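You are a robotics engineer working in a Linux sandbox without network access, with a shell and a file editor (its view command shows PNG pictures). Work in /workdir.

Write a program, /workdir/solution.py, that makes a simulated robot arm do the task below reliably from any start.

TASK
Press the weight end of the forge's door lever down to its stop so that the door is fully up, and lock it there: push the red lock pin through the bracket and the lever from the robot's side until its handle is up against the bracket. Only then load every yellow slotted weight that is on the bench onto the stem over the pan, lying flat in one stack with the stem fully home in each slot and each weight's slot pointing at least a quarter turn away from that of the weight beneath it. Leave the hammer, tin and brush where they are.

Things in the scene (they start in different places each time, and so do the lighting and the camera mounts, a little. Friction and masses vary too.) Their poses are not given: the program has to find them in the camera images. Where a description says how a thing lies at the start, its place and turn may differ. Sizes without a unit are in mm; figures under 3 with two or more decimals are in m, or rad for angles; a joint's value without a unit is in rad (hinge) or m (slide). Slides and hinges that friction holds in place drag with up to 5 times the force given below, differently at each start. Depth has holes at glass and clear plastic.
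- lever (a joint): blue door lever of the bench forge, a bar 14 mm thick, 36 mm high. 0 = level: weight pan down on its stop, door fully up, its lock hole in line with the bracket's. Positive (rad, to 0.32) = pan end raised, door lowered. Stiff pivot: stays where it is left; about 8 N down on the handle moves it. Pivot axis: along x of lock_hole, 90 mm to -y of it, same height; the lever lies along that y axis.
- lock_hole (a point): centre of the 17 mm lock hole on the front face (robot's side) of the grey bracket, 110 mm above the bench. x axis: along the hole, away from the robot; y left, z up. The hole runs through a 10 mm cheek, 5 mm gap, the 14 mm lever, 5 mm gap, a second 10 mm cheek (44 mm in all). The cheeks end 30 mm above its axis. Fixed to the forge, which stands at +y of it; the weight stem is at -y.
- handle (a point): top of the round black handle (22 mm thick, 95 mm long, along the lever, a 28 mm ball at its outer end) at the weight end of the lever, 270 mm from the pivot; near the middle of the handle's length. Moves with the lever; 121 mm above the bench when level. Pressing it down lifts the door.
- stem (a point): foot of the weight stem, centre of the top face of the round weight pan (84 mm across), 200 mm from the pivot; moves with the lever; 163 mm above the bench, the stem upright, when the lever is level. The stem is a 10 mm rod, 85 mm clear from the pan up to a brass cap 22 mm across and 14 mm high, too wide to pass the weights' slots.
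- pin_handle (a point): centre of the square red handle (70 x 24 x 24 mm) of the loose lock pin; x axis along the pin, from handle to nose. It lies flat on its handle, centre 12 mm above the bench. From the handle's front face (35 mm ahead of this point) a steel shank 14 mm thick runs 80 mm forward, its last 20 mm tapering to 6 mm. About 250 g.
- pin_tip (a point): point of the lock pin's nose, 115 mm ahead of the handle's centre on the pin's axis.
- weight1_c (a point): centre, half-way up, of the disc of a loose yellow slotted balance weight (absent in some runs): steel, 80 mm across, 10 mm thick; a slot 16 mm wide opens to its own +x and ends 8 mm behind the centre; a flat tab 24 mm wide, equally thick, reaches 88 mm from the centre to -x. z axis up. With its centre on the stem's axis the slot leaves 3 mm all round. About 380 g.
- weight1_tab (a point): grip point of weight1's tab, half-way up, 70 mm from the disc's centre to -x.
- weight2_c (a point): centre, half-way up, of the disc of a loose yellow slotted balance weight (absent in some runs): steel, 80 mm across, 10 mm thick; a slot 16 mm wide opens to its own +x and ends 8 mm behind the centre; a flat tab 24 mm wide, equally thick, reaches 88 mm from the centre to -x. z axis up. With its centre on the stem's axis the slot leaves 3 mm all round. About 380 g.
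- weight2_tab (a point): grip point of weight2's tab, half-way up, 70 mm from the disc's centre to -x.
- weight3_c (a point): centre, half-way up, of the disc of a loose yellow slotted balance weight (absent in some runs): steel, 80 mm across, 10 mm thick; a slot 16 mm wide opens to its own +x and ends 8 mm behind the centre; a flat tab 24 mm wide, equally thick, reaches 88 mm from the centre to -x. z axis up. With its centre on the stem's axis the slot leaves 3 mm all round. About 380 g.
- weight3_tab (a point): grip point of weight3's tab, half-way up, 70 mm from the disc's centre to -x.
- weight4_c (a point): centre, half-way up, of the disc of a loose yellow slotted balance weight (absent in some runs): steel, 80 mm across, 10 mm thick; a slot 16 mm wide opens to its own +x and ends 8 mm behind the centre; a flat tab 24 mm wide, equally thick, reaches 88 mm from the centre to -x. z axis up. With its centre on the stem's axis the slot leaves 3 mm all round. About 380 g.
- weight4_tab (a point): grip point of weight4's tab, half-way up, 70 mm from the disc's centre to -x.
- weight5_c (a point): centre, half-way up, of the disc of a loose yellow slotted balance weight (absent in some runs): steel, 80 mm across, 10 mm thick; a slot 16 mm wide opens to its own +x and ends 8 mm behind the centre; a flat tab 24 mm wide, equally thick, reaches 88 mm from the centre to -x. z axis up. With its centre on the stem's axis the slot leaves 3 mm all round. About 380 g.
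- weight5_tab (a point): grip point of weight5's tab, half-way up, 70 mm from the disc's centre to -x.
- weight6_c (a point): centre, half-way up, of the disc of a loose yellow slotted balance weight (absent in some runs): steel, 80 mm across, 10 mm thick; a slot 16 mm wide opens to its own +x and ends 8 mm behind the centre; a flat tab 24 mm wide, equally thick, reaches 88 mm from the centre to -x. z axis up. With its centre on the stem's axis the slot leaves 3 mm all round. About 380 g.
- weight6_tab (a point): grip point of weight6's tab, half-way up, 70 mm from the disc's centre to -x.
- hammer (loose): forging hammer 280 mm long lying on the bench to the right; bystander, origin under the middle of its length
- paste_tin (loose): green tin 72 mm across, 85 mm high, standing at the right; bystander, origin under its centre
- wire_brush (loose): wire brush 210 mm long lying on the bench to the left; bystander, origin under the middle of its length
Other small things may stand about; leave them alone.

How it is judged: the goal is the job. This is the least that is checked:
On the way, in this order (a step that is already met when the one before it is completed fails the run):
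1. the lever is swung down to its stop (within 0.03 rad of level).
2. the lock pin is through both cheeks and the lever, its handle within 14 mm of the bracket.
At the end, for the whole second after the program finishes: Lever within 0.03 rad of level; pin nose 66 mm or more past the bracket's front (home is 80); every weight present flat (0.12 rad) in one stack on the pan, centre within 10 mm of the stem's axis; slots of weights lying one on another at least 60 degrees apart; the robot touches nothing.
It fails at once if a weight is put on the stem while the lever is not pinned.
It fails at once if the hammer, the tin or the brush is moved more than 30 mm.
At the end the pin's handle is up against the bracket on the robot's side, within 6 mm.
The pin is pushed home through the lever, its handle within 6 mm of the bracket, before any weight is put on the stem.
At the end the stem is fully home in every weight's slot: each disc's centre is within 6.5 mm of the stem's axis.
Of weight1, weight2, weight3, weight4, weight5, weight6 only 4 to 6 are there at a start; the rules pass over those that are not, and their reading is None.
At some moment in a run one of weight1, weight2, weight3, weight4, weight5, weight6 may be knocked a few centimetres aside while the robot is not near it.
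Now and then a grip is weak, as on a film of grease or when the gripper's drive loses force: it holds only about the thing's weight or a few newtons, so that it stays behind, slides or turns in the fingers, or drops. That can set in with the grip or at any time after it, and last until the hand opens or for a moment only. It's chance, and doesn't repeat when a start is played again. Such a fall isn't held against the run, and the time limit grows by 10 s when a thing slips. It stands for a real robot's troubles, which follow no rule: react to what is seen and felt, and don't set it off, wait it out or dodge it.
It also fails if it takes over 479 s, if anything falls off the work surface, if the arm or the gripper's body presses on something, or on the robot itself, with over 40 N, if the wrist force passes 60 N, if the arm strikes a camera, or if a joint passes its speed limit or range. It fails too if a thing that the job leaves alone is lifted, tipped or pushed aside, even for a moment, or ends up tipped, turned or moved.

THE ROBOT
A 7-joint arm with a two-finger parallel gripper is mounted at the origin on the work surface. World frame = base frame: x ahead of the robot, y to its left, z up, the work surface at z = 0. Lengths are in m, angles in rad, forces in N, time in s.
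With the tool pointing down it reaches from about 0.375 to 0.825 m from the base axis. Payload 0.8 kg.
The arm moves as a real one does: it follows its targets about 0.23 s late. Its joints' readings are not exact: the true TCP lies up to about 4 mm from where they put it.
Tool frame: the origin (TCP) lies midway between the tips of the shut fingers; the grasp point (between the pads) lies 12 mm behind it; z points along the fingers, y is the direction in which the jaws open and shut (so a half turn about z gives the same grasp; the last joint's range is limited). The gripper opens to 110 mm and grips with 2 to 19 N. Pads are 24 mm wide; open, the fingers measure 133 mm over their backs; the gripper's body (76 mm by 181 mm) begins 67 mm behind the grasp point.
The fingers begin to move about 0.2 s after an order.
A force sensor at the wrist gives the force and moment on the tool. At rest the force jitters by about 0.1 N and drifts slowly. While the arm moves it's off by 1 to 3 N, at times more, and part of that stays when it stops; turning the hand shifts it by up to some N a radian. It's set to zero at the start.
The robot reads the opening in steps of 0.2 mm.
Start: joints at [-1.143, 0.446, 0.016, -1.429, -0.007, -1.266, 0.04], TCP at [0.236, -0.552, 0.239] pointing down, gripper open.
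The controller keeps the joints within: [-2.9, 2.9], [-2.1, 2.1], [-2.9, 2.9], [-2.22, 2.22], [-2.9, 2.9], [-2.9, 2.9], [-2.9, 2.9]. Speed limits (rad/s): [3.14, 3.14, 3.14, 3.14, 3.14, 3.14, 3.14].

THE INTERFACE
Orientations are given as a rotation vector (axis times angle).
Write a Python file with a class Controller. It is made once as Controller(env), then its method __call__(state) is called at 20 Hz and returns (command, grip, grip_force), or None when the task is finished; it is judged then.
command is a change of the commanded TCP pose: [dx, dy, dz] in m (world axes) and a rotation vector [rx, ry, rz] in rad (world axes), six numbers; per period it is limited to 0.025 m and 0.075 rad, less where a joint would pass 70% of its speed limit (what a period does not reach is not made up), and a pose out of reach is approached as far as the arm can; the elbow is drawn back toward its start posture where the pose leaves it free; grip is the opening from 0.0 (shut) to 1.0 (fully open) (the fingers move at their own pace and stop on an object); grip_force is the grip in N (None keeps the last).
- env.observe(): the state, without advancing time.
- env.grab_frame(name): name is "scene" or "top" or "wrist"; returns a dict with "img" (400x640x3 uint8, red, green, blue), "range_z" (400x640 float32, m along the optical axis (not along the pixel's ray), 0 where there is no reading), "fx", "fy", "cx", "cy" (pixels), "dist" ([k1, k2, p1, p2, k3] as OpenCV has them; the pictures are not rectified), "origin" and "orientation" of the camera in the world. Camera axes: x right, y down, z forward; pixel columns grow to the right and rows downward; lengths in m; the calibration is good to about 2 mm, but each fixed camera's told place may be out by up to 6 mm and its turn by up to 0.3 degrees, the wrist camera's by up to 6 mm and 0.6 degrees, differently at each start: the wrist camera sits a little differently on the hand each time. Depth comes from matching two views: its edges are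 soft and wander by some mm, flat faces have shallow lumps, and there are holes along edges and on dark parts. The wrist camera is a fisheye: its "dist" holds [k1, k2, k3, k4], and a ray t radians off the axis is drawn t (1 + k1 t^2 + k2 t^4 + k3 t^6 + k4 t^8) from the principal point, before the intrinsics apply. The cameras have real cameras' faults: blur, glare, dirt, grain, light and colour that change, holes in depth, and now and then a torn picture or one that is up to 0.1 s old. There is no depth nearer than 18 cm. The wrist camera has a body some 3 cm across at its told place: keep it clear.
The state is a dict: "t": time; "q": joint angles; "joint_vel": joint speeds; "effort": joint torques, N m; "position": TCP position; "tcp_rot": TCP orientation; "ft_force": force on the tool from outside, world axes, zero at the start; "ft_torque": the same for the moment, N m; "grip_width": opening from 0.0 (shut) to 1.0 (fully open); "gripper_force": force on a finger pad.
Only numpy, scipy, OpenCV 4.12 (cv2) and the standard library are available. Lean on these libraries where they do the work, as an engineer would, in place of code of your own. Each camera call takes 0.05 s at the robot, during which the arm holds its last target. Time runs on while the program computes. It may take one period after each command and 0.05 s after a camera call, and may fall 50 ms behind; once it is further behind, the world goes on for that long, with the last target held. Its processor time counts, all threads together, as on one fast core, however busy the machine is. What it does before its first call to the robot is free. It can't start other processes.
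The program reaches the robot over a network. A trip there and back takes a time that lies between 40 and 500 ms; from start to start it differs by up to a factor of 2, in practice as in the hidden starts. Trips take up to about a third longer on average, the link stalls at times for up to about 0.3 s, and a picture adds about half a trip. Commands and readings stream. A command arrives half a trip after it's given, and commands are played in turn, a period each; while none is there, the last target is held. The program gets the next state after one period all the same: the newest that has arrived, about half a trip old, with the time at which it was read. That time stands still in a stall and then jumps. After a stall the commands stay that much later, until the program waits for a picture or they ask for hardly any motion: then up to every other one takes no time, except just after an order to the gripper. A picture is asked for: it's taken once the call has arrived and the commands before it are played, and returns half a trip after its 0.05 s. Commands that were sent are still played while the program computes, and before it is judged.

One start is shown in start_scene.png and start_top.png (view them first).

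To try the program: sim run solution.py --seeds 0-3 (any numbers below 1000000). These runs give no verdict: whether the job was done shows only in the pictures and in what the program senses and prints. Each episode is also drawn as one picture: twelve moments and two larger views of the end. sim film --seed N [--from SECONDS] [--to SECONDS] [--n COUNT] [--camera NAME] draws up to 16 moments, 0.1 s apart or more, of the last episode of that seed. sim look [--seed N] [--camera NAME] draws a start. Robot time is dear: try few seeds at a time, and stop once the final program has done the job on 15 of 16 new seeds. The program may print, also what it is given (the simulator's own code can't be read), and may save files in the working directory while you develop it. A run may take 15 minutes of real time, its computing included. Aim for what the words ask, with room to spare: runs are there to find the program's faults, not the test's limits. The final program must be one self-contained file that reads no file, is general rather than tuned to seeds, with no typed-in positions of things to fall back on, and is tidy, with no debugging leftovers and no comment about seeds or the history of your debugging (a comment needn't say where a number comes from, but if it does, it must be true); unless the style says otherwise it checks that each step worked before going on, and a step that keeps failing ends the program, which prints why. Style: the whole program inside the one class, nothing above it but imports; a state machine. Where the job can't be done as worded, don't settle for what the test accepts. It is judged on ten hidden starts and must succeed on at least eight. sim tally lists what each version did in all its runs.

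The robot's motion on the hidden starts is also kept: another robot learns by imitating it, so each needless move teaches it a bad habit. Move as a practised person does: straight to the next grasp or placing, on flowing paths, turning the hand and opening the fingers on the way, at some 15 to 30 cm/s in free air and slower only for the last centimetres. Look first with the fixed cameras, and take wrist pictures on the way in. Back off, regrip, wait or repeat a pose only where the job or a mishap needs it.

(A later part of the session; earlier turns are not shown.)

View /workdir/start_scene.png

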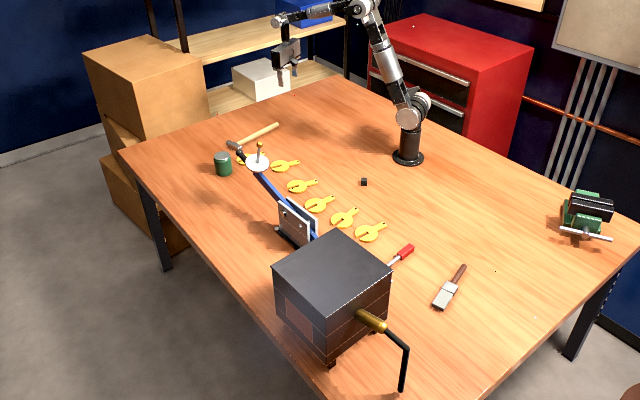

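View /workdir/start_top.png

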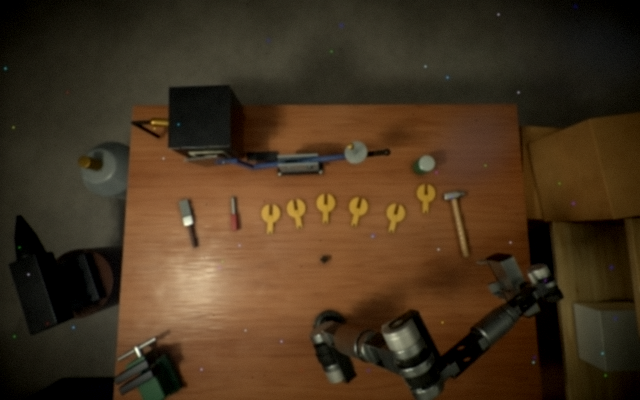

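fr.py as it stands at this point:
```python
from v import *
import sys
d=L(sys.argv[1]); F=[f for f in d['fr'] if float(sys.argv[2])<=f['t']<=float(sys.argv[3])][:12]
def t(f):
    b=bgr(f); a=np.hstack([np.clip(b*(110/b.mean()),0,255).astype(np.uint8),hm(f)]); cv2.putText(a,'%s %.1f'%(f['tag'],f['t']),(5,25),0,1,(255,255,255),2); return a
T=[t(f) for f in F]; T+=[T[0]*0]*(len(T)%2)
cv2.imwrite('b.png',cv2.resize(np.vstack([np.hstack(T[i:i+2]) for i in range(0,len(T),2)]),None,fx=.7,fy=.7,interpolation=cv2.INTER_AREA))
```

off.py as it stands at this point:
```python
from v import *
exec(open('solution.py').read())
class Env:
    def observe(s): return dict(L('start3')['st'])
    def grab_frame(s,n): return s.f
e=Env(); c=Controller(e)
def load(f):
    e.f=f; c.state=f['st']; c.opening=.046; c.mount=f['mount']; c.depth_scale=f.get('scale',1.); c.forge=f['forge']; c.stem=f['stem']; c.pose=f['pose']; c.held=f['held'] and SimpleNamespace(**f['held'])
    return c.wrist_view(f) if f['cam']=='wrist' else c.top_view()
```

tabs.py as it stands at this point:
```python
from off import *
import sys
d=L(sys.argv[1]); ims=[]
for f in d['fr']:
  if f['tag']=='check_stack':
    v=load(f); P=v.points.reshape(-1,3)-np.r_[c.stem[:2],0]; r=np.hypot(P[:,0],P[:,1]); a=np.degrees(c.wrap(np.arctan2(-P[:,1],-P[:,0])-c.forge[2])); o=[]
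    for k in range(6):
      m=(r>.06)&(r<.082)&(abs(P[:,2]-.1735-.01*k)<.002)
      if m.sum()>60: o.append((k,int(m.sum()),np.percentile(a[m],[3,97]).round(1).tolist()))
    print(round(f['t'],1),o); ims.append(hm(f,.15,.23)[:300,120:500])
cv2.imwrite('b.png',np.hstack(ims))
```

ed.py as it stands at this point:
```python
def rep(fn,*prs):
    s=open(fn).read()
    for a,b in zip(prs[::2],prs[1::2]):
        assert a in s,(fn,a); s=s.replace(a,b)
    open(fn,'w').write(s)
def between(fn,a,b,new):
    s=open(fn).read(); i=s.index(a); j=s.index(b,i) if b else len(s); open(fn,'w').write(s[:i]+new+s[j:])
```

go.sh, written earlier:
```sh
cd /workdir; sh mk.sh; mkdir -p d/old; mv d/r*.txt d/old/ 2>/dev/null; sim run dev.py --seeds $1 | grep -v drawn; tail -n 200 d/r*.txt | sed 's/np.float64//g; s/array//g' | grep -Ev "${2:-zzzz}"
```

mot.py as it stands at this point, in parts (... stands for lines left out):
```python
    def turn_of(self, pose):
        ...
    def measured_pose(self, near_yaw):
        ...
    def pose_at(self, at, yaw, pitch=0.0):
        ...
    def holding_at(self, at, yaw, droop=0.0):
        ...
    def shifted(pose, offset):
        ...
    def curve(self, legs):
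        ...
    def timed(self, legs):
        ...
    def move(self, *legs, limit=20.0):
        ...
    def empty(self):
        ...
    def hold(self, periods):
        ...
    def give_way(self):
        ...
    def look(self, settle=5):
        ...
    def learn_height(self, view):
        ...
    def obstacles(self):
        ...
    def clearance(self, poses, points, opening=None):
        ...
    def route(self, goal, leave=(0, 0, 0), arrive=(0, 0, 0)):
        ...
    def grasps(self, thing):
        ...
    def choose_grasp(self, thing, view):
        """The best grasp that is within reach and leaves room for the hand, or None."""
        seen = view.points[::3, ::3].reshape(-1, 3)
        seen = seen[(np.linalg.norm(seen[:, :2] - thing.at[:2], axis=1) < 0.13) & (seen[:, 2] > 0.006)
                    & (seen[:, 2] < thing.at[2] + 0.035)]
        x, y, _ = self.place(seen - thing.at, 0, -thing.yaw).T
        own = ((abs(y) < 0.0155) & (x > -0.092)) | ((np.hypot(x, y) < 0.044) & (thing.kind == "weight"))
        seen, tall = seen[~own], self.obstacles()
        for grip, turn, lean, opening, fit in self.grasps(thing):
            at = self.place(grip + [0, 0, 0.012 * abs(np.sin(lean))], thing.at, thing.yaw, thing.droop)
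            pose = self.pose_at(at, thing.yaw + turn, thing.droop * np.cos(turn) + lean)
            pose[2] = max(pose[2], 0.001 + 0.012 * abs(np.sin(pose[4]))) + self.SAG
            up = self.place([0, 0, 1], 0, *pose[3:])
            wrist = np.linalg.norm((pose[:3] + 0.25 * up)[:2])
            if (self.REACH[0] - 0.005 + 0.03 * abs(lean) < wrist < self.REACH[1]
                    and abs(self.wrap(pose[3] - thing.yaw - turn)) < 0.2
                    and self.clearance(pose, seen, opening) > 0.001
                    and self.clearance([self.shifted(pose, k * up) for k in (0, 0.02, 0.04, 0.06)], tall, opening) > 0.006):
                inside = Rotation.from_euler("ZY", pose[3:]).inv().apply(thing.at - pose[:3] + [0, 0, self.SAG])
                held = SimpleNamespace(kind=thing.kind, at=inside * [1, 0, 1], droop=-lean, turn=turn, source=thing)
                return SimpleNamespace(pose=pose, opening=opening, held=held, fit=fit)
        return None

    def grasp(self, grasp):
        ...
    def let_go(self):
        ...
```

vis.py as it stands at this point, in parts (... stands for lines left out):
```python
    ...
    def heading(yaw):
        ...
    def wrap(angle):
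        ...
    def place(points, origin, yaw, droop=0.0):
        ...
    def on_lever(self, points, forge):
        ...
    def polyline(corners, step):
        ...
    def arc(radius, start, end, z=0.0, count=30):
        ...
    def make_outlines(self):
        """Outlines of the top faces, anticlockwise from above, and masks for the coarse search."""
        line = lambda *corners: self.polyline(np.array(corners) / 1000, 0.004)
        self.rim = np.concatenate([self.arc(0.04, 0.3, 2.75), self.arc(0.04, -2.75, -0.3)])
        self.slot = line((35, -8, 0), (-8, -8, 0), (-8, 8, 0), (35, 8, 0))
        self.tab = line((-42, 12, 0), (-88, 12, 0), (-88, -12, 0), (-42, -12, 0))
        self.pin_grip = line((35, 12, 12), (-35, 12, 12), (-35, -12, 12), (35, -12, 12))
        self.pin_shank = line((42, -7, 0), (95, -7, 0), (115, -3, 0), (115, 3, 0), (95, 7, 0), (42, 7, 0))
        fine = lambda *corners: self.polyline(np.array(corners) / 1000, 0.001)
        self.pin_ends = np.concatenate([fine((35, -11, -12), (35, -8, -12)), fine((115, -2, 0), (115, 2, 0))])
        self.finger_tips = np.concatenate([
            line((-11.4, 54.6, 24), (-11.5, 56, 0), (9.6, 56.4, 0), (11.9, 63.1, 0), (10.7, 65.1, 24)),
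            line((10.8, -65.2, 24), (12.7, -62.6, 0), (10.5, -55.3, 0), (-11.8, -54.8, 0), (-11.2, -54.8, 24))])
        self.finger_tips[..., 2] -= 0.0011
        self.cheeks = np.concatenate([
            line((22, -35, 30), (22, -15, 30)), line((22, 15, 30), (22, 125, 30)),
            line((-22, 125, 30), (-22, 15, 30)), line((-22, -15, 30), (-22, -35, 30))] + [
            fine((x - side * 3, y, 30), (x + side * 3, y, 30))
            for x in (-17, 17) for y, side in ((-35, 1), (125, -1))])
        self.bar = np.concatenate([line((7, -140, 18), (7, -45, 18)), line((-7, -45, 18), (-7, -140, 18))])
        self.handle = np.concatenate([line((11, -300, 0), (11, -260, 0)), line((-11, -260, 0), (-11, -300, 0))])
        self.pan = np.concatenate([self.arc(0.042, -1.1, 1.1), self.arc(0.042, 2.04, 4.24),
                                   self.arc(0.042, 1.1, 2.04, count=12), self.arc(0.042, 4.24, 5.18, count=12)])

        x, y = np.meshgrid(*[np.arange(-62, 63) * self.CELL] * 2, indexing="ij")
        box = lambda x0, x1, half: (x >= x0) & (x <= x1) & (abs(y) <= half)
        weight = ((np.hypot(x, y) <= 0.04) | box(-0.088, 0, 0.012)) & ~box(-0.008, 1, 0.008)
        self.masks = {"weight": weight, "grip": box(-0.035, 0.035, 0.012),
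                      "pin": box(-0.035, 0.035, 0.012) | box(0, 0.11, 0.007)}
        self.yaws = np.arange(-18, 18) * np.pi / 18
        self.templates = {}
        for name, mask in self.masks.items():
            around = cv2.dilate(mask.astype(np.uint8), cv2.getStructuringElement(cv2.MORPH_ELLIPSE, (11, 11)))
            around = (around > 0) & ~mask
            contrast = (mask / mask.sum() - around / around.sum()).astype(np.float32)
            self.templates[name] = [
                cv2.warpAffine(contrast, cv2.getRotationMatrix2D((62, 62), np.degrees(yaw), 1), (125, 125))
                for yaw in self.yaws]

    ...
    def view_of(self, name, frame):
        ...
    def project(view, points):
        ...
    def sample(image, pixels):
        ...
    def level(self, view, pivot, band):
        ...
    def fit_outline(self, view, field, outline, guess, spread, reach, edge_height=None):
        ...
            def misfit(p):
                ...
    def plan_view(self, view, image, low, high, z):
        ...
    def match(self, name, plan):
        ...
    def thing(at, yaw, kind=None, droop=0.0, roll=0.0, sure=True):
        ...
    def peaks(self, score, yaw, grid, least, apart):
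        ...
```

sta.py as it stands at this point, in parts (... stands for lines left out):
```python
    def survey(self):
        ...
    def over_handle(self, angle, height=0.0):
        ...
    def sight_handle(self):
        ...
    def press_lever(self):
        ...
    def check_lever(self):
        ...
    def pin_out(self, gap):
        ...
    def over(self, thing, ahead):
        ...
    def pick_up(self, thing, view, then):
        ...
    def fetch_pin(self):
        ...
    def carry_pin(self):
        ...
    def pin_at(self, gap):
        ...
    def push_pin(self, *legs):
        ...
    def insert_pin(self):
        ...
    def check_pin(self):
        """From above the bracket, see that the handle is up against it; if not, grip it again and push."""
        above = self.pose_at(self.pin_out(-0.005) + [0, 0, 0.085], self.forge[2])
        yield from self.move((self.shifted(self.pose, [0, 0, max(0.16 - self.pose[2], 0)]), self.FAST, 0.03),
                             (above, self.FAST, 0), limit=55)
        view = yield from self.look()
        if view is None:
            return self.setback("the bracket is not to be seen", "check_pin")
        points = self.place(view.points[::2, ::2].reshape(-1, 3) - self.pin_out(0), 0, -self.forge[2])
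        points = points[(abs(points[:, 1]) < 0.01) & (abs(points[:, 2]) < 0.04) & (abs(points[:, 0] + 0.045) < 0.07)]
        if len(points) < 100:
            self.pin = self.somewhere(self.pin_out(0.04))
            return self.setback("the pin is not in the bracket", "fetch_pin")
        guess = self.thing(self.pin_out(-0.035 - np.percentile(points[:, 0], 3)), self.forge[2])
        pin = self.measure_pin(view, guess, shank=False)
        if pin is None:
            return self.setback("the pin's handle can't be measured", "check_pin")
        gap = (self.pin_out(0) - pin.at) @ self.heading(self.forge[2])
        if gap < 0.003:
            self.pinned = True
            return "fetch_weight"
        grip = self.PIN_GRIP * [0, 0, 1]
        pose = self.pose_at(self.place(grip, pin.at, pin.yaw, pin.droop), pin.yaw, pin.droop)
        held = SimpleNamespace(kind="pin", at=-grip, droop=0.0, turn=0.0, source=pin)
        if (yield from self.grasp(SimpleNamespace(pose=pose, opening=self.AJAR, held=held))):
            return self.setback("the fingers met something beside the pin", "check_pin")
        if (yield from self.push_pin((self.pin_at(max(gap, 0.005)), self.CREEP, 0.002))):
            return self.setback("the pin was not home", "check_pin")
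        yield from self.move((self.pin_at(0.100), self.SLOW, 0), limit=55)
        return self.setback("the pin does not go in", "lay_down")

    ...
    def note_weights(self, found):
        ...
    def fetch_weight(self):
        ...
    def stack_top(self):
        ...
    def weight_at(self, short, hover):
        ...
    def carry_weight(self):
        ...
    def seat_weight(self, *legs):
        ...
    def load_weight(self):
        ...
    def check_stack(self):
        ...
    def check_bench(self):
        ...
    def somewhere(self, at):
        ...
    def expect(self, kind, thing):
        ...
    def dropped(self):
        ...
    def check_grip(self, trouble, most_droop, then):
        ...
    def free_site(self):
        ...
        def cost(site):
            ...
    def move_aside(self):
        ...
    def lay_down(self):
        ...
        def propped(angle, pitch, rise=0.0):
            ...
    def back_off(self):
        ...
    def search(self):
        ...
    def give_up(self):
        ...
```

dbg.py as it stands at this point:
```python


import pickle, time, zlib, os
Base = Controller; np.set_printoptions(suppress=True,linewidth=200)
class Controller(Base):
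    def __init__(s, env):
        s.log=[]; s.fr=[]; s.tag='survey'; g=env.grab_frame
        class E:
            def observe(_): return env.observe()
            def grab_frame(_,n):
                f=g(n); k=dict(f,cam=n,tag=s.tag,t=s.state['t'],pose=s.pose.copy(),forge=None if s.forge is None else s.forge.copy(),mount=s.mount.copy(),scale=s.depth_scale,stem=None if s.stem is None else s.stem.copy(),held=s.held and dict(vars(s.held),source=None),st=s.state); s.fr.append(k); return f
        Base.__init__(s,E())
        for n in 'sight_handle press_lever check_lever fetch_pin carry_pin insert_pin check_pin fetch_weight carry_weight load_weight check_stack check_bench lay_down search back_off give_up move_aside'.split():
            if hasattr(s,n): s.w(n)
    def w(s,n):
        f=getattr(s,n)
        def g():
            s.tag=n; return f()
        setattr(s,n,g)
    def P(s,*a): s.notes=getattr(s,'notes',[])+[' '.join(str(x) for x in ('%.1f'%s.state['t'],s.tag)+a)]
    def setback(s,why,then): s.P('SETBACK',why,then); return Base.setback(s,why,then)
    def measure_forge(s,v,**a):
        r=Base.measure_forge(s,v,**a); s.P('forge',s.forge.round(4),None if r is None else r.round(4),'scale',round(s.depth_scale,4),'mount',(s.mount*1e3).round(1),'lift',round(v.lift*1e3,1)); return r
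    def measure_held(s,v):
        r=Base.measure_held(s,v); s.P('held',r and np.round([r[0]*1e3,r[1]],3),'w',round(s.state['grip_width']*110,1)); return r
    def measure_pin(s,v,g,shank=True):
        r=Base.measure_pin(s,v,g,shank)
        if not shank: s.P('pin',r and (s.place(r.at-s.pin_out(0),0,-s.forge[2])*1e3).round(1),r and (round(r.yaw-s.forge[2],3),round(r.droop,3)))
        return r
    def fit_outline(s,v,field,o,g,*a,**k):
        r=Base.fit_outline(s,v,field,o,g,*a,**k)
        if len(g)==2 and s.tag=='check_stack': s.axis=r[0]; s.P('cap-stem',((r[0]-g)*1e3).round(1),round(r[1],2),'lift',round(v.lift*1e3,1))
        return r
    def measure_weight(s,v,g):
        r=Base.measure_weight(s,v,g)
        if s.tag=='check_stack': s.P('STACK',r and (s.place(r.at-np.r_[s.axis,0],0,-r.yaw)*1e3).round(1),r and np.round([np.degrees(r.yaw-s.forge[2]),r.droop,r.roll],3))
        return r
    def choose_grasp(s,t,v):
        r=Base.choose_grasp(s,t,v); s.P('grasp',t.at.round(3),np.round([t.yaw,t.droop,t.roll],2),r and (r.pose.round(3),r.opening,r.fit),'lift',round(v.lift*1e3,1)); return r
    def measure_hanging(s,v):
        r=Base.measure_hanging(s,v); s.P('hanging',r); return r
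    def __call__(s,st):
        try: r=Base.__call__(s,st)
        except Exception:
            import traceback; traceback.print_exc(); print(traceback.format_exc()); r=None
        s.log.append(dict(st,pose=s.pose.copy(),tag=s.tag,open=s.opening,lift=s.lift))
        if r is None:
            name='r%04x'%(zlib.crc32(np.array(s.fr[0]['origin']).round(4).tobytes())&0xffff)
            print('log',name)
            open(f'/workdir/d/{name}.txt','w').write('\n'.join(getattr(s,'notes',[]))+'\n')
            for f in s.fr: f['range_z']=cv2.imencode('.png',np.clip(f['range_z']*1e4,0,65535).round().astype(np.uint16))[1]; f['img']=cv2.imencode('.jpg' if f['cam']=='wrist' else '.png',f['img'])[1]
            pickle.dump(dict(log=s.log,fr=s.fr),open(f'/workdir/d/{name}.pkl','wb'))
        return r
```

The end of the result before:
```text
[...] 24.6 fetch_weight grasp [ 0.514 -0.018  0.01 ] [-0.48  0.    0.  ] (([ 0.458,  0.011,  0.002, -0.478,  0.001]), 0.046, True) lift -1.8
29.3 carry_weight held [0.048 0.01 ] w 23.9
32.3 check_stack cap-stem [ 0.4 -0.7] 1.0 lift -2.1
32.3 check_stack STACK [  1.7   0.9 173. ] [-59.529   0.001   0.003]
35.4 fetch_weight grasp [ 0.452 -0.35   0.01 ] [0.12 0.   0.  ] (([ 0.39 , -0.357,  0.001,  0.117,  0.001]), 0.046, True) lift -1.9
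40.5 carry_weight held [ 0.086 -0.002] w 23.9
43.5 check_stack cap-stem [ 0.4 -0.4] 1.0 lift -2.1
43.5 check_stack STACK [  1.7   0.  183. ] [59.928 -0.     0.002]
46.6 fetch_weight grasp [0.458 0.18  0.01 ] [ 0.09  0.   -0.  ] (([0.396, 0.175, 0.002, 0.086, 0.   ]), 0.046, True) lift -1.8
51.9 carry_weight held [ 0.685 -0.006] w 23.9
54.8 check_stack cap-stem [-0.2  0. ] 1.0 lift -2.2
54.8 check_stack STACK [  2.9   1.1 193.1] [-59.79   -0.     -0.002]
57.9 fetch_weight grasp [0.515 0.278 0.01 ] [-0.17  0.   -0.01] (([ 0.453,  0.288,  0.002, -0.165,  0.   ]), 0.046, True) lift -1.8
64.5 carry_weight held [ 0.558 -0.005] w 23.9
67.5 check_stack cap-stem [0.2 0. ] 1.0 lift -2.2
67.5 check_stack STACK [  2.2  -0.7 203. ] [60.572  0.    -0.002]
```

```bash
cd /workdir; python3 fr.py rc095 66 76; python3 -c "
from off import *
d=L('rc095'); f=[f for f in d['fr'] if 68<f['t']<70][0]; v=load(f)
w=c.spot(v,'weight',np.array([.479,.228]),.05)[0]
s=v.points[::3,::3].reshape(-1,3); q=c.place(s-w.at*[1,1,0],0,-w.yaw); m=(q[:,2]>.006)&(q[:,2]<.045)&(abs(q[:,1])>.0155)&(abs(q[:,1])<.04)&(q[:,0]<-.045)&(q[:,0]>-.1); print(q[m])
"; for n in r1e43 r3b80 rc095 rffc8; do python3 tabs.py $n | tail -1; cp b.png b_$n.png; done; python3 fr.py rc095 66 76; python3 -c "
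import cv2,numpy as np
I=[cv2.imread(f'b_{n}.png') for n in 'r1e43 r3b80 rc095 rffc8'.split()]; cv2.imwrite('a.png',np.vstack([np.pad(i,((0,0),(0,1900-i.shape[1]),(0,0))) for i in I]))"; rm b_*
```

View /workdir/b.png

View /workdir/a.png

```text
[[-0.0466  0.0319  0.038 ]
 [-0.0451  0.0288  0.0415]
 [-0.0581  0.0314  0.0108]
 [-0.0567  0.0389  0.0205]
 [-0.0639  0.0243  0.0098]
 [-0.0648  0.0235  0.0137]
 [-0.0696  0.0245  0.0094]
 [-0.0755  0.0248  0.0087]]
82.8 [(3, 1725, [-69.3, -52.3]), (4, 1100, [52.2, 68.9])]
78.6 [(3, 1707, [52.1, 69.0]), (4, 1174, [-69.8, -52.3])]
83.8 [(3, 1623, [51.6, 68.5]), (4, 1068, [-70.0, -53.1])]
67.5 [(2, 1746, [-69.6, -52.2]), (3, 1139, [52.5, 69.8])]
```

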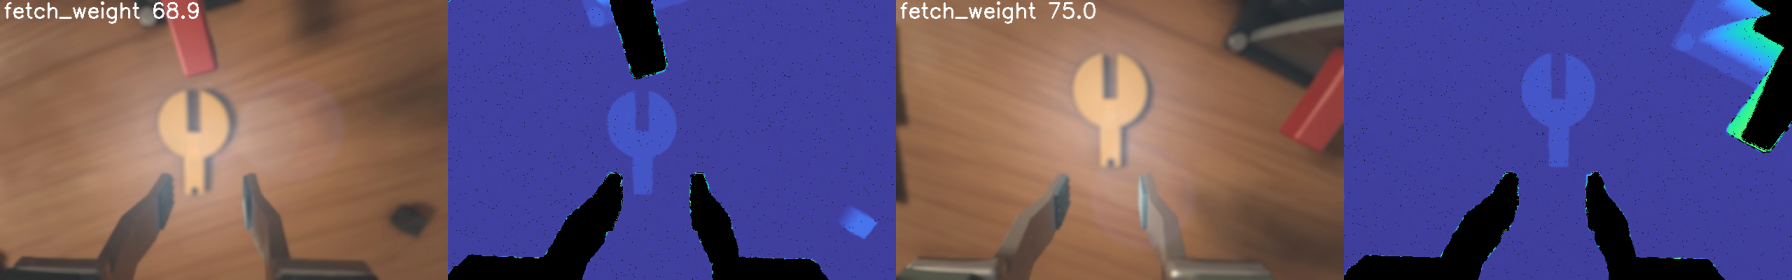

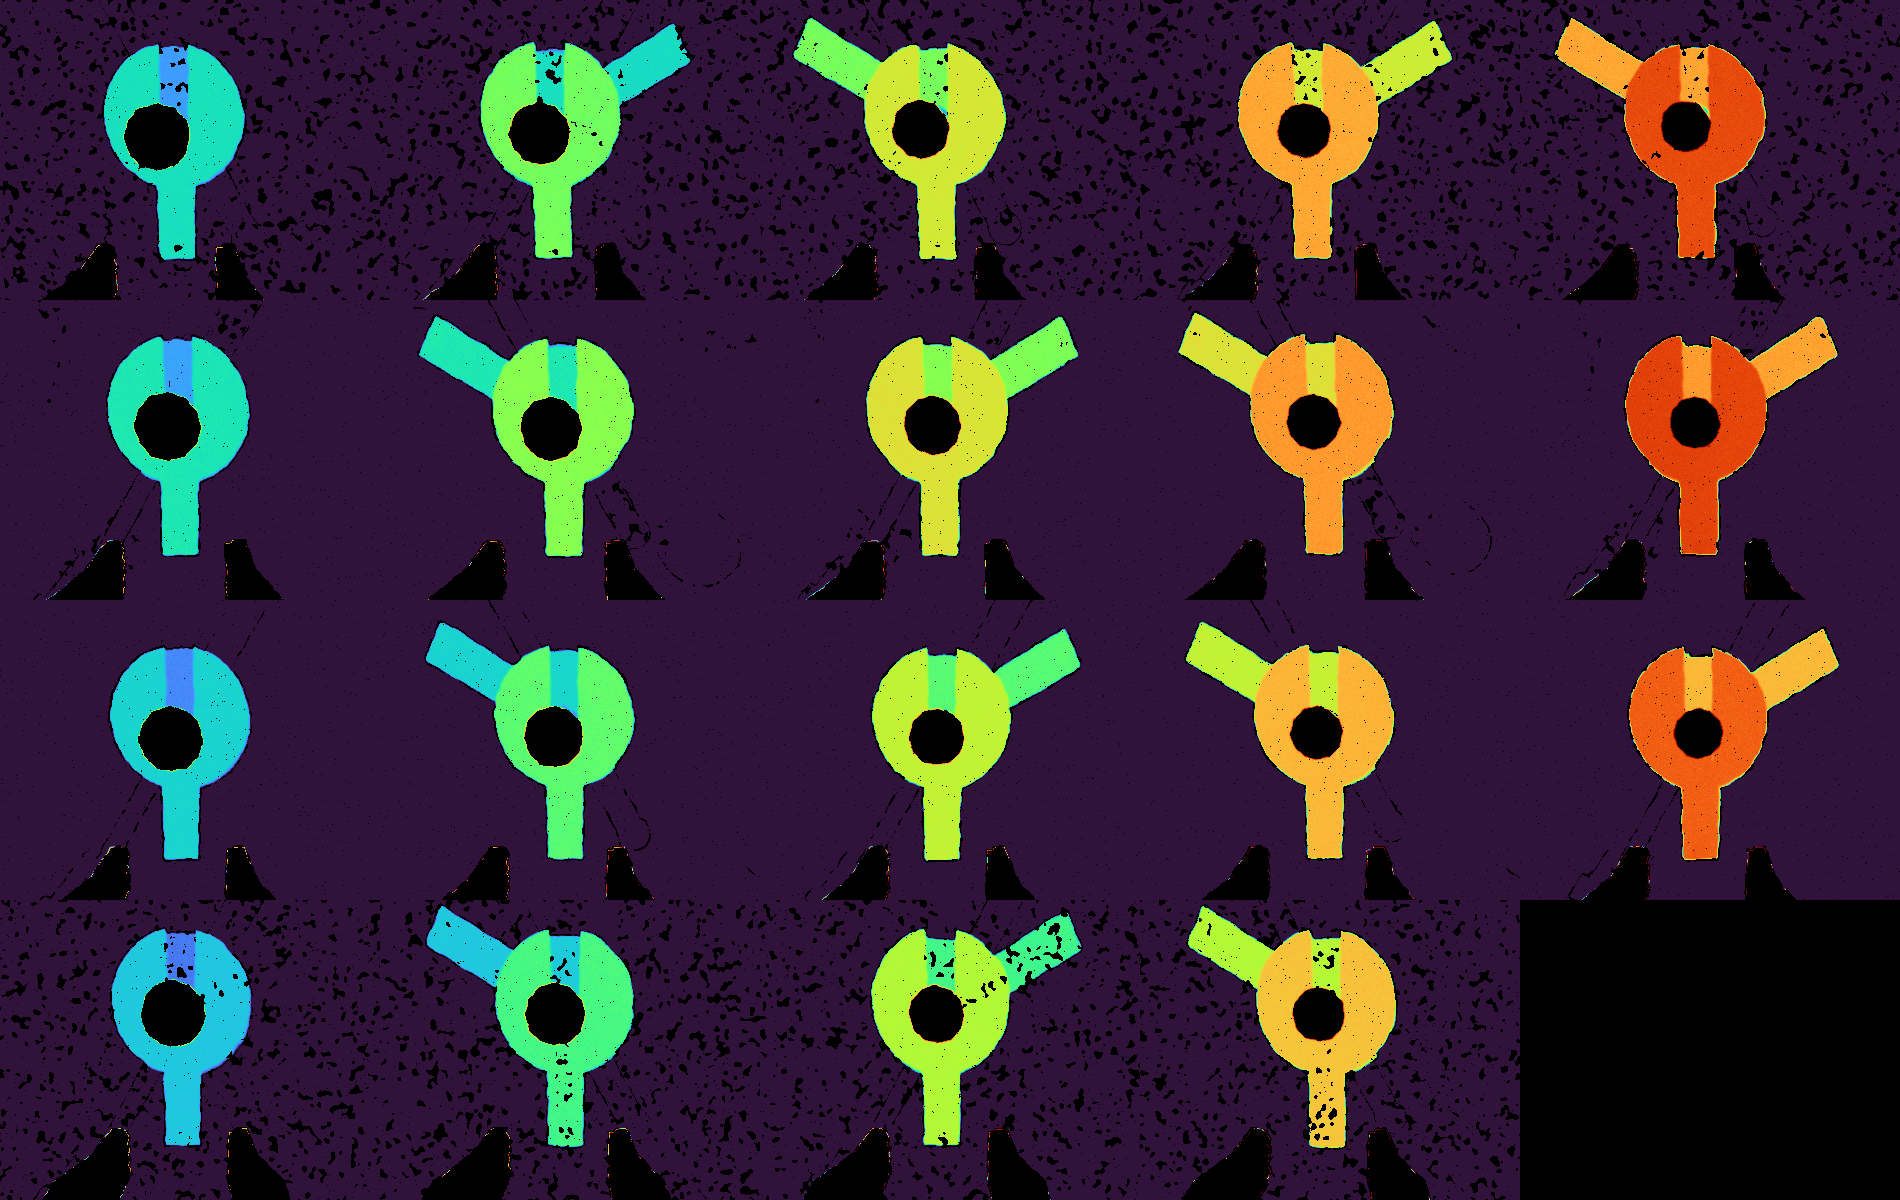

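```bash
cd /workdir; python3 - <<'E'
from ed import *
rep('mot.py',"        seen = view.points[::3, ::3].reshape(-1, 3)\n","""        step = cv2.morphologyEx(np.nan_to_num(view.height, nan=1.0), cv2.MORPH_GRADIENT, np.ones((5, 5)))
        seen = view.points[::3, ::3][step[::3, ::3] < 0.007]
""")
rep('vis.py',"fine((35, -11, -12), (35, -8, -12))","fine((34, -11, -12), (34, -8, -12))")
rep('sta.py',"if gap < 0.003:","if gap < 0.002:")
rep('dbg.py',"        s.log.append(","""        if INJECT and r is not None:
            if not hasattr(s,'rng'): s.rng=np.random.default_rng([INJECT,zlib.crc32(np.array(s.fr[0]['origin']).round(4).tobytes())]); s.k=None; s.done=set()
            if s.held is None: s.k=None
            elif s.k is None:
                key=(s.pinned,len(s.stack)); s.k=0; s.win=(1e9,0)
                if key not in s.done and s.rng.random()<.75:
                    a=int(s.rng.uniform(0,75)); s.win=(a,a+s.rng.choice([2,3,4,6,999,999])); s.ff=s.rng.choice([2.,2.,3.,5.])
                s.done.add(key)
            else:
                s.k+=1
                if s.k==s.win[0]+1: s.P('INJECT',s.win,s.ff)
                if s.win[0]<s.k<=s.win[1]: r=(r[0],r[1],s.ff)
        s.log.append(""","import pickle, time","INJECT=int(open('/workdir/inject').read())\nimport pickle, time")
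E
echo 1 > inject; sh go.sh 6-9 'cap-stem|forge'
```

```text
seed 6: ran (97.99 s, 1.52 s of it while the program computed)
  peaks (forces smoothed over 0.04 s; joint_speed as a share of its limit): {'wrist_N': 21.35, 'joint_speed': 0.41}
  printed:
    77.7 s: the weight does not sit right in the fingers
    Done: lever pinned, 5 weights on the stem.
    log r6aaa
seed 7: ran (245.92 s, 4.97 s of it while the program computed)
  peaks (forces smoothed over 0.04 s; joint_speed as a share of its limit): {'wrist_N': 56.01, 'joint_speed': 0.58}
  printed:
    60.5 s: the weight does not go on
    87.8 s: the weight does not sit right in the fingers
    102.2 s: the weight does not sit right in the fingers
    102.5 s: the weight slipped out
    113.3 s: the weight is not on the stack
    121.2 s: the weight lies awkwardly
    136.4 s: the weight is not on the stack
    144.3 s: the weight slipped out
    155.1 s: the weight is not on the stack
    157.7 s: a weight is not where it was expected
    168.4 s: the weight lies awkwardly
    173.3 s: a weight is not where it was expected
    187.2 s: the weight lies awkwardly
    200.7 s: the weight does not sit right in the fingers
    215.0 s: the weight does not sit right in the fingers
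    229.4 s: the weight does not sit right in the fingers
    Giving up: the weight does not sit right in the fingers, 6 times.
    log r006d
seed 8: ran (152.74 s, 2.87 s of it while the program computed)
  peaks (forces smoothed over 0.04 s; joint_speed as a share of its limit): {'wrist_N': 32.83, 'joint_speed': 0.57}
  printed:
    39.8 s: the weight does not sit right in the fingers
    62.3 s: the weight slipped out
    66.5 s: the weight lies awkwardly
    86.4 s: the weight slipped out
    107.5 s: the weight slipped out
    108.9 s: a weight is not where it was expected
    116.5 s: the weight slipped out
    125.1 s: the weight slipped out
    134.0 s: the weight slipped out
    142.7 s: the weight slipped out
    Giving up: the weight slipped out, 6 times.
    log rbe23
seed 9: ran (116.37 s, 2.1 s of it while the program computed)
  peaks (forces smoothed over 0.04 s; joint_speed as a share of its limit): {'wrist_N': 23.79, 'joint_speed': 0.39}
  printed:
    44.3 s: the weight slipped out
    79.7 s: the weight slipped out
    100.8 s: the weight slipped out
    Done: lever pinned, 5 weights on the stem.
    log r7e91
4 run
==> d/r006d.txt <==
15.3 fetch_pin grasp [0.5   0.361 0.012] [-0.04 -0.    0.  ] (([ 0.512,  0.361,  0.003, -0.037, -0.002]), 0.046, True) lift -2.6
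20.2 carry_pin held [-0.787 -0.059] w 23.9
22.5 insert_pin INJECT (72, np.int64(75)) 3.0
24.1 check_pin pin [ 1.1  0.1 -4.5] ((0.008), (-0.083))
27.1 fetch_weight grasp [ 0.553 -0.159  0.01 ] [-0.12  0.   -0.  ] (([ 0.49 , -0.151,  0.002, -0.118,  0.001]), 0.046, True) lift -2.5
32.6 carry_weight held [-0.431  0.035] w 23.9
34.3 load_weight INJECT (72, np.int64(1071)) 2.0
35.6 check_stack STACK [  1.9   0.7 173. ] [60.599  0.001 -0.002]
38.4 fetch_weight grasp [ 0.416 -0.254  0.01 ] [ 0.5 -0.   0. ] (([ 0.361, -0.284,  0.001,  0.504, -0.   ]), 0.046, True) lift -2.5
45.1 carry_weight held [-0.581  0.019] w 23.9
45.9 load_weight INJECT (73, np.int64(75)) 2.0
48.1 check_stack STACK [  1.9   2.  183. ] [-59.451  -0.002   0.002]
51.3 fetch_weight grasp [0.47  0.173 0.01 ] [ 0.25 -0.    0.  ] (([ 0.409,  0.158,  0.002,  0.249, -0.   ]), 0.046, True) lift -2.4
56.4 carry_weight INJECT (48, np.int64(52)) 5.0
57.3 carry_weight held [1.132 0.15 ] w 23.9
60.5 load_weight SETBACK the weight does not go on lay_down
63.2 lay_down hanging 1.356698278176755
69.7 fetch_weight grasp [ 0.454 -0.229  0.01 ] [ 0.54 -0.    0.  ] (([ 0.4  , -0.262,  0.001,  0.539, -0.   ]), 0.046, True) lift -2.5
75.2 carry_weight held [-0.536  0.019] w 23.9
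78.1 check_stack STACK [  2.6   0.3 193. ] [60.208 -0.001  0.002]
81.3 fetch_weight grasp [ 0.549 -0.431  0.01 ] [-0.16 -0.   -0.  ] (([ 0.486, -0.421,  0.002, -0.159, -0.   ]), 0.046, True) lift -2.8
87.8 carry_weight held None w 23.7
87.8 carry_weight SETBACK the weight does not sit right in the fingers lay_down
88.0 lay_down INJECT (63, np.int64(66)) 3.0
89.6 lay_down hanging 1.5239795820623663
96.4 fetch_weight grasp [0.464 0.17  0.01 ] [ 0.18  0.   -0.  ] (([0.402, 0.159, 0.002, 0.18 , 0.   ]), 0.046, True) lift -2.4
102.2 carry_weight held None w 24.7
102.2 carry_weight SETBACK the weight does not sit right in the fingers lay_down
102.5 lay_down SETBACK the weight slipped out fetch_weight
104.1 fetch_weight grasp [0.608 0.069 0.015] [-0.21 -0.05  0.14] (([ 0.547,  0.083,  0.004, -0.215, -0.046]), 0.046, True) lift -2.7
110.2 carry_weight held [1.183 0.066] w 23.9
113.3 check_stack STACK None None
113.3 check_stack SETBACK the weight is not on the stack fetch_weight
115.9 fetch_weight grasp [0.607 0.027 0.01 ] [ 2.23 -0.   -0.01] (([0.607, 0.027, 0.006, 2.844, 0.35 ]), 0.096, False) lift -2.7
121.2 fetch_weight SETBACK the weight lies awkwardly move_aside
127.6 fetch_weight grasp [ 0.569 -0.079  0.01 ] [-0.81 -0.   -0.  ] (([ 0.526, -0.033,  0.001, -0.81 , -0.   ]), 0.046, True) lift -2.7
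133.4 carry_weight held [0.587 0.01 ] w 23.7
136.4 check_stack STACK [  2.6   1.  183. ] [-59.78   -0.002  -0.001]
136.4 check_stack SETBACK the weight is not on the stack fetch_weight
139.0 fetch_weight grasp [0.465 0.169 0.018] [ 0.66 -0.08 -0.03] (([ 0.416,  0.131,  0.004,  0.66 , -0.082]), 0.046, True) lift -2.7
144.3 carry_weight SETBACK the weight slipped out fetch_weight
145.8 fetch_weight grasp [0.475 0.16  0.018] [ 0.41 -0.08  0.02] (([ 0.418,  0.135,  0.004,  0.41 , -0.085]), 0.046, True) lift -2.6
152.1 carry_weight held [0.629 0.018] w 23.7
155.1 check_stack STACK [  1.9   1.8 193. ] [-58.948  -0.001  -0.003]
155.1 check_stack SETBACK the weight is not on the stack fetch_weight
157.7 fetch_weight SETBACK a weight is not where it was expected search
163.1 fetch_weight grasp [0.522 0.199 0.01 ] [-2.7 -0.   0. ] (([ 0.522,  0.199,  0.006,  1.19 , -0.349]), 0.096, False) lift -2.7
168.4 fetch_weight SETBACK the weight lies awkwardly move_aside
173.3 fetch_weight SETBACK a weight is not where it was expected search
182.2 fetch_weight grasp [0.514 0.199 0.01 ] [-2.63  0.    0.  ] (([ 0.514,  0.199,  0.006,  0.508, -0.352]), 0.096, False) lift -2.8
187.2 fetch_weight SETBACK the weight lies awkwardly move_aside
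194.7 fetch_weight grasp [0.463 0.17  0.01 ] [ 0.01 -0.    0.  ] (([ 0.4  ,  0.169,  0.001,  0.01 , -0.001]), 0.046, True) lift -2.5
200.7 carry_weight held None w 23.7
200.7 carry_weight SETBACK the weight does not sit right in the fingers lay_down
202.6 lay_down hanging 1.2990937437255623
209.1 fetch_weight grasp [0.46 0.17 0.01] [ 0.18 -0.    0.  ] (([ 0.398,  0.159,  0.002,  0.183, -0.   ]), 0.046, True) lift -2.4
215.0 carry_weight held None w 23.6
215.0 carry_weight SETBACK the weight does not sit right in the fingers lay_down
217.0 lay_down hanging 1.285548782734944
223.5 fetch_weight grasp [0.461 0.171 0.01 ] [0.18 0.   0.  ] (([0.399, 0.16 , 0.002, 0.184, 0.   ]), 0.046, True) lift -2.4
229.4 carry_weight held None w 23.0
229.4 carry_weight SETBACK the weight does not sit right in the fingers lay_down
231.4 lay_down hanging 1.426539275127343
238.1 fetch_weight grasp [0.459 0.176 0.01 ] [0. 0. 0.] (([0.396, 0.176, 0.002, 0.003, 0.001]), 0.046, True) lift -2.3
243.9 carry_weight held None w 23.0
243.9 carry_weight SETBACK the weight does not sit right in the fingers lay_down

==> d/r6aaa.txt <==
15.4 fetch_pin grasp [0.486 0.368 0.012] [0.35 0.   0.  ] (([0.497, 0.373, 0.003, 0.349, 0.002]), 0.046, True) lift -2.3
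20.1 carry_pin held [-0.147 -0.061] w 23.9
20.1 insert_pin INJECT (29, np.int64(31)) 2.0
23.9 check_pin pin [ 1.3  0.5 -4.4] ((-0.007), (-0.073))
26.4 fetch_weight grasp [ 0.542 -0.003  0.01 ] [-0.23  0.    0.  ] (([ 0.48 ,  0.012,  0.002, -0.232,  0.001]), 0.046, True) lift -2.2
31.3 carry_weight held [0.407 0.006] w 23.9
34.3 check_stack STACK [  1.7   0.7 173. ] [-59.964   0.001   0.001]
36.9 fetch_weight grasp [ 0.535 -0.172  0.01 ] [-0.19  0.   -0.  ] (([ 0.473, -0.16 ,  0.002, -0.188,  0.001]), 0.046, True) lift -2.2
42.1 carry_weight held [0.1   0.003] w 23.9
43.6 load_weight INJECT (70, np.int64(1069)) 2.0
45.1 check_stack STACK [  1.2   0.2 183. ] [60.057  0.001 -0.001]
47.9 fetch_weight grasp [ 0.481 -0.282  0.01 ] [ 0.02 -0.   -0.  ] (([ 0.418, -0.284,  0.001,  0.024, -0.   ]), 0.046, True) lift -2.2
53.9 carry_weight held [-0.341  0.001] w 23.9
56.9 check_stack STACK [  2.1   0.8 193.1] [-59.925   0.002  -0.   ]
60.1 fetch_weight grasp [ 0.524 -0.418  0.01 ] [-0.18 -0.    0.  ] (([ 0.462, -0.406,  0.001, -0.181, -0.002]), 0.046, True) lift -2.3
65.4 carry_weight held [0.606 0.002] w 23.9
68.4 check_stack STACK [  1.7   0.2 203. ] [60.515 -0.001  0.003]
71.8 fetch_weight grasp [0.565 0.368 0.01 ] [ 0.3 -0.   0. ] (([ 0.505,  0.349,  0.002,  0.302, -0.   ]), 0.046, True) lift -2.3
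74.6 carry_weight INJECT (3, np.int64(1002)) 3.0
77.7 carry_weight held None w 23.9
77.7 carry_weight SETBACK the weight does not sit right in the fingers lay_down
79.5 lay_down hanging 1.6882391705783046
86.2 fetch_weight grasp [0.528 0.004 0.01 ] [-0.17 -0.    0.  ] (([ 0.466,  0.014,  0.002, -0.169, -0.   ]), 0.046, True) lift -2.2
91.5 carry_weight held [-0.119  0.015] w 23.9
94.5 check_stack STACK [  2.6   1.6 213. ] [-60.167  -0.      0.002]

==> d/r7e91.txt <==
16.0 fetch_pin grasp [0.43  0.432 0.012] [-0.18 -0.    0.  ] (([ 0.442,  0.43 ,  0.003, -0.177, -0.004]), 0.046, True) lift -2.2
19.7 carry_pin INJECT (21, np.int64(1020)) 2.0
21.3 carry_pin held [-1.058 -0.076] w 24.1
25.2 check_pin pin [ 3.   0.2 -4.3] ((-0.0), (-0.078))
27.5 fetch_weight grasp [0.568 0.002 0.01 ] [ 0.03 -0.    0.  ] (([ 0.505, -0.   ,  0.002,  0.035, -0.   ]), 0.046, True) lift -2.1
32.8 carry_weight held [-0.218  0.003] w 23.9
35.9 check_stack STACK [  1.3   2.  173.1] [-59.38   -0.      0.002]
38.5 fetch_weight grasp [ 0.51  -0.188  0.01 ] [-0.54  0.    0.  ] (([ 0.456, -0.156,  0.002, -0.535,  0.002]), 0.046, True) lift -2.1
42.7 carry_weight INJECT (32, np.int64(1031)) 2.0
44.3 carry_weight SETBACK the weight slipped out fetch_weight
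46.2 fetch_weight grasp [ 0.514 -0.268  0.01 ] [-2.12 -0.   -0.  ] (([ 0.547, -0.215,  0.001, -2.122, -0.001]), 0.046, True) lift -2.4
54.5 carry_weight held [ 0.17  -0.017] w 23.9
57.5 check_stack STACK [  2.2  -0.8 183.1] [60.577 -0.    -0.003]
60.9 fetch_weight grasp [ 0.559 -0.372  0.01 ] [-0.41 -0.    0.  ] (([ 0.501, -0.347,  0.002, -0.414, -0.   ]), 0.046, True) lift -2.3
66.8 carry_weight held [-0.067 -0.008] w 23.9
67.8 load_weight INJECT (67, np.int64(1066)) 2.0
69.8 check_stack STACK [  1.6   1.3 193.2] [-59.047   0.001  -0.003]
73.0 fetch_weight grasp [0.502 0.226 0.01 ] [ 0.25 -0.    0.  ] (([ 0.441,  0.21 ,  0.001,  0.25 , -0.001]), 0.046, True) lift -2.1
77.8 carry_weight INJECT (39, np.int64(1038)) 3.0
79.7 carry_weight SETBACK the weight slipped out fetch_weight
81.6 fetch_weight grasp [ 0.463 -0.162  0.01 ] [1.19 0.   0.  ] (([ 0.439, -0.22 ,  0.002,  1.189,  0.004]), 0.046, True) lift -2.4
88.2 carry_weight held [-0.042 -0.004] w 23.9
91.1 check_stack STACK [  2.7  -1.4 203.2] [60.376 -0.001 -0.002]
94.6 fetch_weight grasp [0.557 0.299 0.01 ] [0.28 0.   0.  ] (([0.496, 0.282, 0.002, 0.278, 0.002]), 0.046, True) lift -2.2
98.8 carry_weight INJECT (33, np.int64(1032)) 2.0
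100.8 carry_weight SETBACK the weight slipped out fetch_weight
102.4 fetch_weight grasp [0.511 0.029 0.01 ] [0.94 0.   0.  ] (([ 0.474, -0.022,  0.002,  0.937,  0.001]), 0.046, True) lift -2.3
109.5 carry_weight held [1.133 0.003] w 23.9
112.5 check_stack STACK [  2.6   1.3 213.1] [-59.581   0.     -0.003]

==> d/rbe23.txt <==
14.9 fetch_pin grasp [0.419 0.415 0.012] [-0.15 -0.    0.  ] (([ 0.431,  0.413,  0.003, -0.151, -0.003]), 0.046, True) lift -2.6
19.5 carry_pin held [-1.107 -0.038] w 23.9
21.5 insert_pin INJECT (74, np.int64(78)) 5.0
23.3 check_pin pin [ 1.5  0.4 -4.4] ((0.003), (-0.083))
25.4 fetch_weight grasp [ 0.533 -0.006  0.01 ] [-0.4  0.   0. ] (([ 0.475,  0.018,  0.002, -0.395,  0.001]), 0.046, True) lift -2.5
29.8 carry_weight held [0.276 0.013] w 23.9
30.7 load_weight INJECT (50, np.int64(1049)) 3.0
32.8 check_stack STACK [  1.7   1.  173. ] [-59.742  -0.001   0.004]
35.2 fetch_weight grasp [ 0.489 -0.112  0.01 ] [ 0.06 -0.    0.  ] (([ 0.426, -0.116,  0.001,  0.061, -0.   ]), 0.046, True) lift -2.5
37.9 carry_weight INJECT (10, np.int64(14)) 2.0
39.8 carry_weight held None w 23.2
39.8 carry_weight SETBACK the weight does not sit right in the fingers lay_down
41.6 lay_down hanging 1.1208670094875959
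47.5 fetch_weight grasp [ 0.485 -0.113  0.01 ] [0.01 0.   0.01] (([ 0.422, -0.113,  0.002,  0.006,  0.001]), 0.046, True) lift -2.5
52.4 carry_weight held [2.099 0.073] w 23.2
55.5 check_stack STACK [  0.8   1.2 183. ] [59.804 -0.     0.004]
57.9 fetch_weight grasp [ 0.543 -0.229  0.01 ] [ 0.16 -0.   -0.  ] (([ 0.481, -0.239,  0.002,  0.163, -0.   ]), 0.046, True) lift -2.7
61.6 carry_weight INJECT (22, np.int64(25)) 2.0
62.3 carry_weight SETBACK the weight slipped out fetch_weight
63.8 fetch_weight grasp [ 0.385 -0.061  0.01 ] [-0.77  0.    0.  ] (([ 0.385, -0.061,  0.001, -0.765,  0.001]), 0.096, False) lift -2.6
66.5 fetch_weight SETBACK the weight lies awkwardly move_aside
70.3 fetch_weight grasp [ 0.486 -0.113  0.01 ] [ 0.  0. -0.] (([ 0.423, -0.113,  0.002,  0.004,  0.   ]), 0.046, True) lift -2.4
75.3 carry_weight held [2.229 0.086] w 23.2
78.4 check_stack STACK [  0.5   0.6 193. ] [-59.875   0.     -0.002]
81.9 fetch_weight grasp [0.471 0.202 0.01 ] [-0.17 -0.    0.  ] (([ 0.409,  0.213,  0.002, -0.169, -0.001]), 0.046, True) lift -2.4
85.6 carry_weight INJECT (30, np.int64(1029)) 2.0
86.4 carry_weight SETBACK the weight slipped out fetch_weight
88.1 fetch_weight grasp [ 0.335 -0.114  0.01 ] [-2.5  -0.   -0.01] (([ 0.386, -0.076,  0.001, -2.499, -0.002]), 0.046, True) lift -2.6
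96.4 carry_weight held [0.478 0.095] w 23.2
99.6 check_stack STACK [  1.7   3.  203. ] [61.102  0.    -0.002]
102.7 fetch_weight grasp [ 0.462 -0.445  0.01 ] [-0.34  0.   -0.01] (([ 0.403, -0.424,  0.002, -0.345,  0.002]), 0.046, True) lift -2.7
106.6 carry_weight INJECT (30, np.int64(34)) 3.0
107.5 carry_weight SETBACK the weight slipped out fetch_weight
108.9 fetch_weight SETBACK a weight is not where it was expected search
113.0 fetch_weight grasp [ 0.301 -0.005  0.01 ] [ 2.54 -0.    0.  ] (([ 0.353, -0.04 ,  0.005,  2.542, -0.3  ]), 0.046, True) lift -2.4
116.5 carry_weight SETBACK the weight slipped out fetch_weight
119.2 fetch_weight grasp [ 0.3   -0.005  0.01 ] [ 2.51  0.   -0.  ] (([ 0.351, -0.042,  0.005,  2.51 , -0.299]), 0.046, True) lift -2.6
125.1 carry_weight SETBACK the weight slipped out fetch_weight
128.1 fetch_weight grasp [ 0.3   -0.005  0.01 ] [ 2.5  0.  -0. ] (([ 0.351, -0.042,  0.005,  2.5  , -0.299]), 0.046, True) lift -2.6
134.0 carry_weight SETBACK the weight slipped out fetch_weight
137.0 fetch_weight grasp [ 0.301 -0.005  0.01 ] [ 2.49  0.   -0.  ] (([ 0.351, -0.043,  0.005,  2.491, -0.298]), 0.046, True) lift -2.6
142.7 carry_weight SETBACK the weight slipped out fetch_weight
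145.7 fetch_weight grasp [ 0.301 -0.005  0.01 ] [ 2.48  0.   -0.  ] (([ 0.35 , -0.043,  0.005,  2.481, -0.3  ]), 0.046, True) lift -2.6
151.0 carry_weight SETBACK the weight slipped out fetch_weight
```

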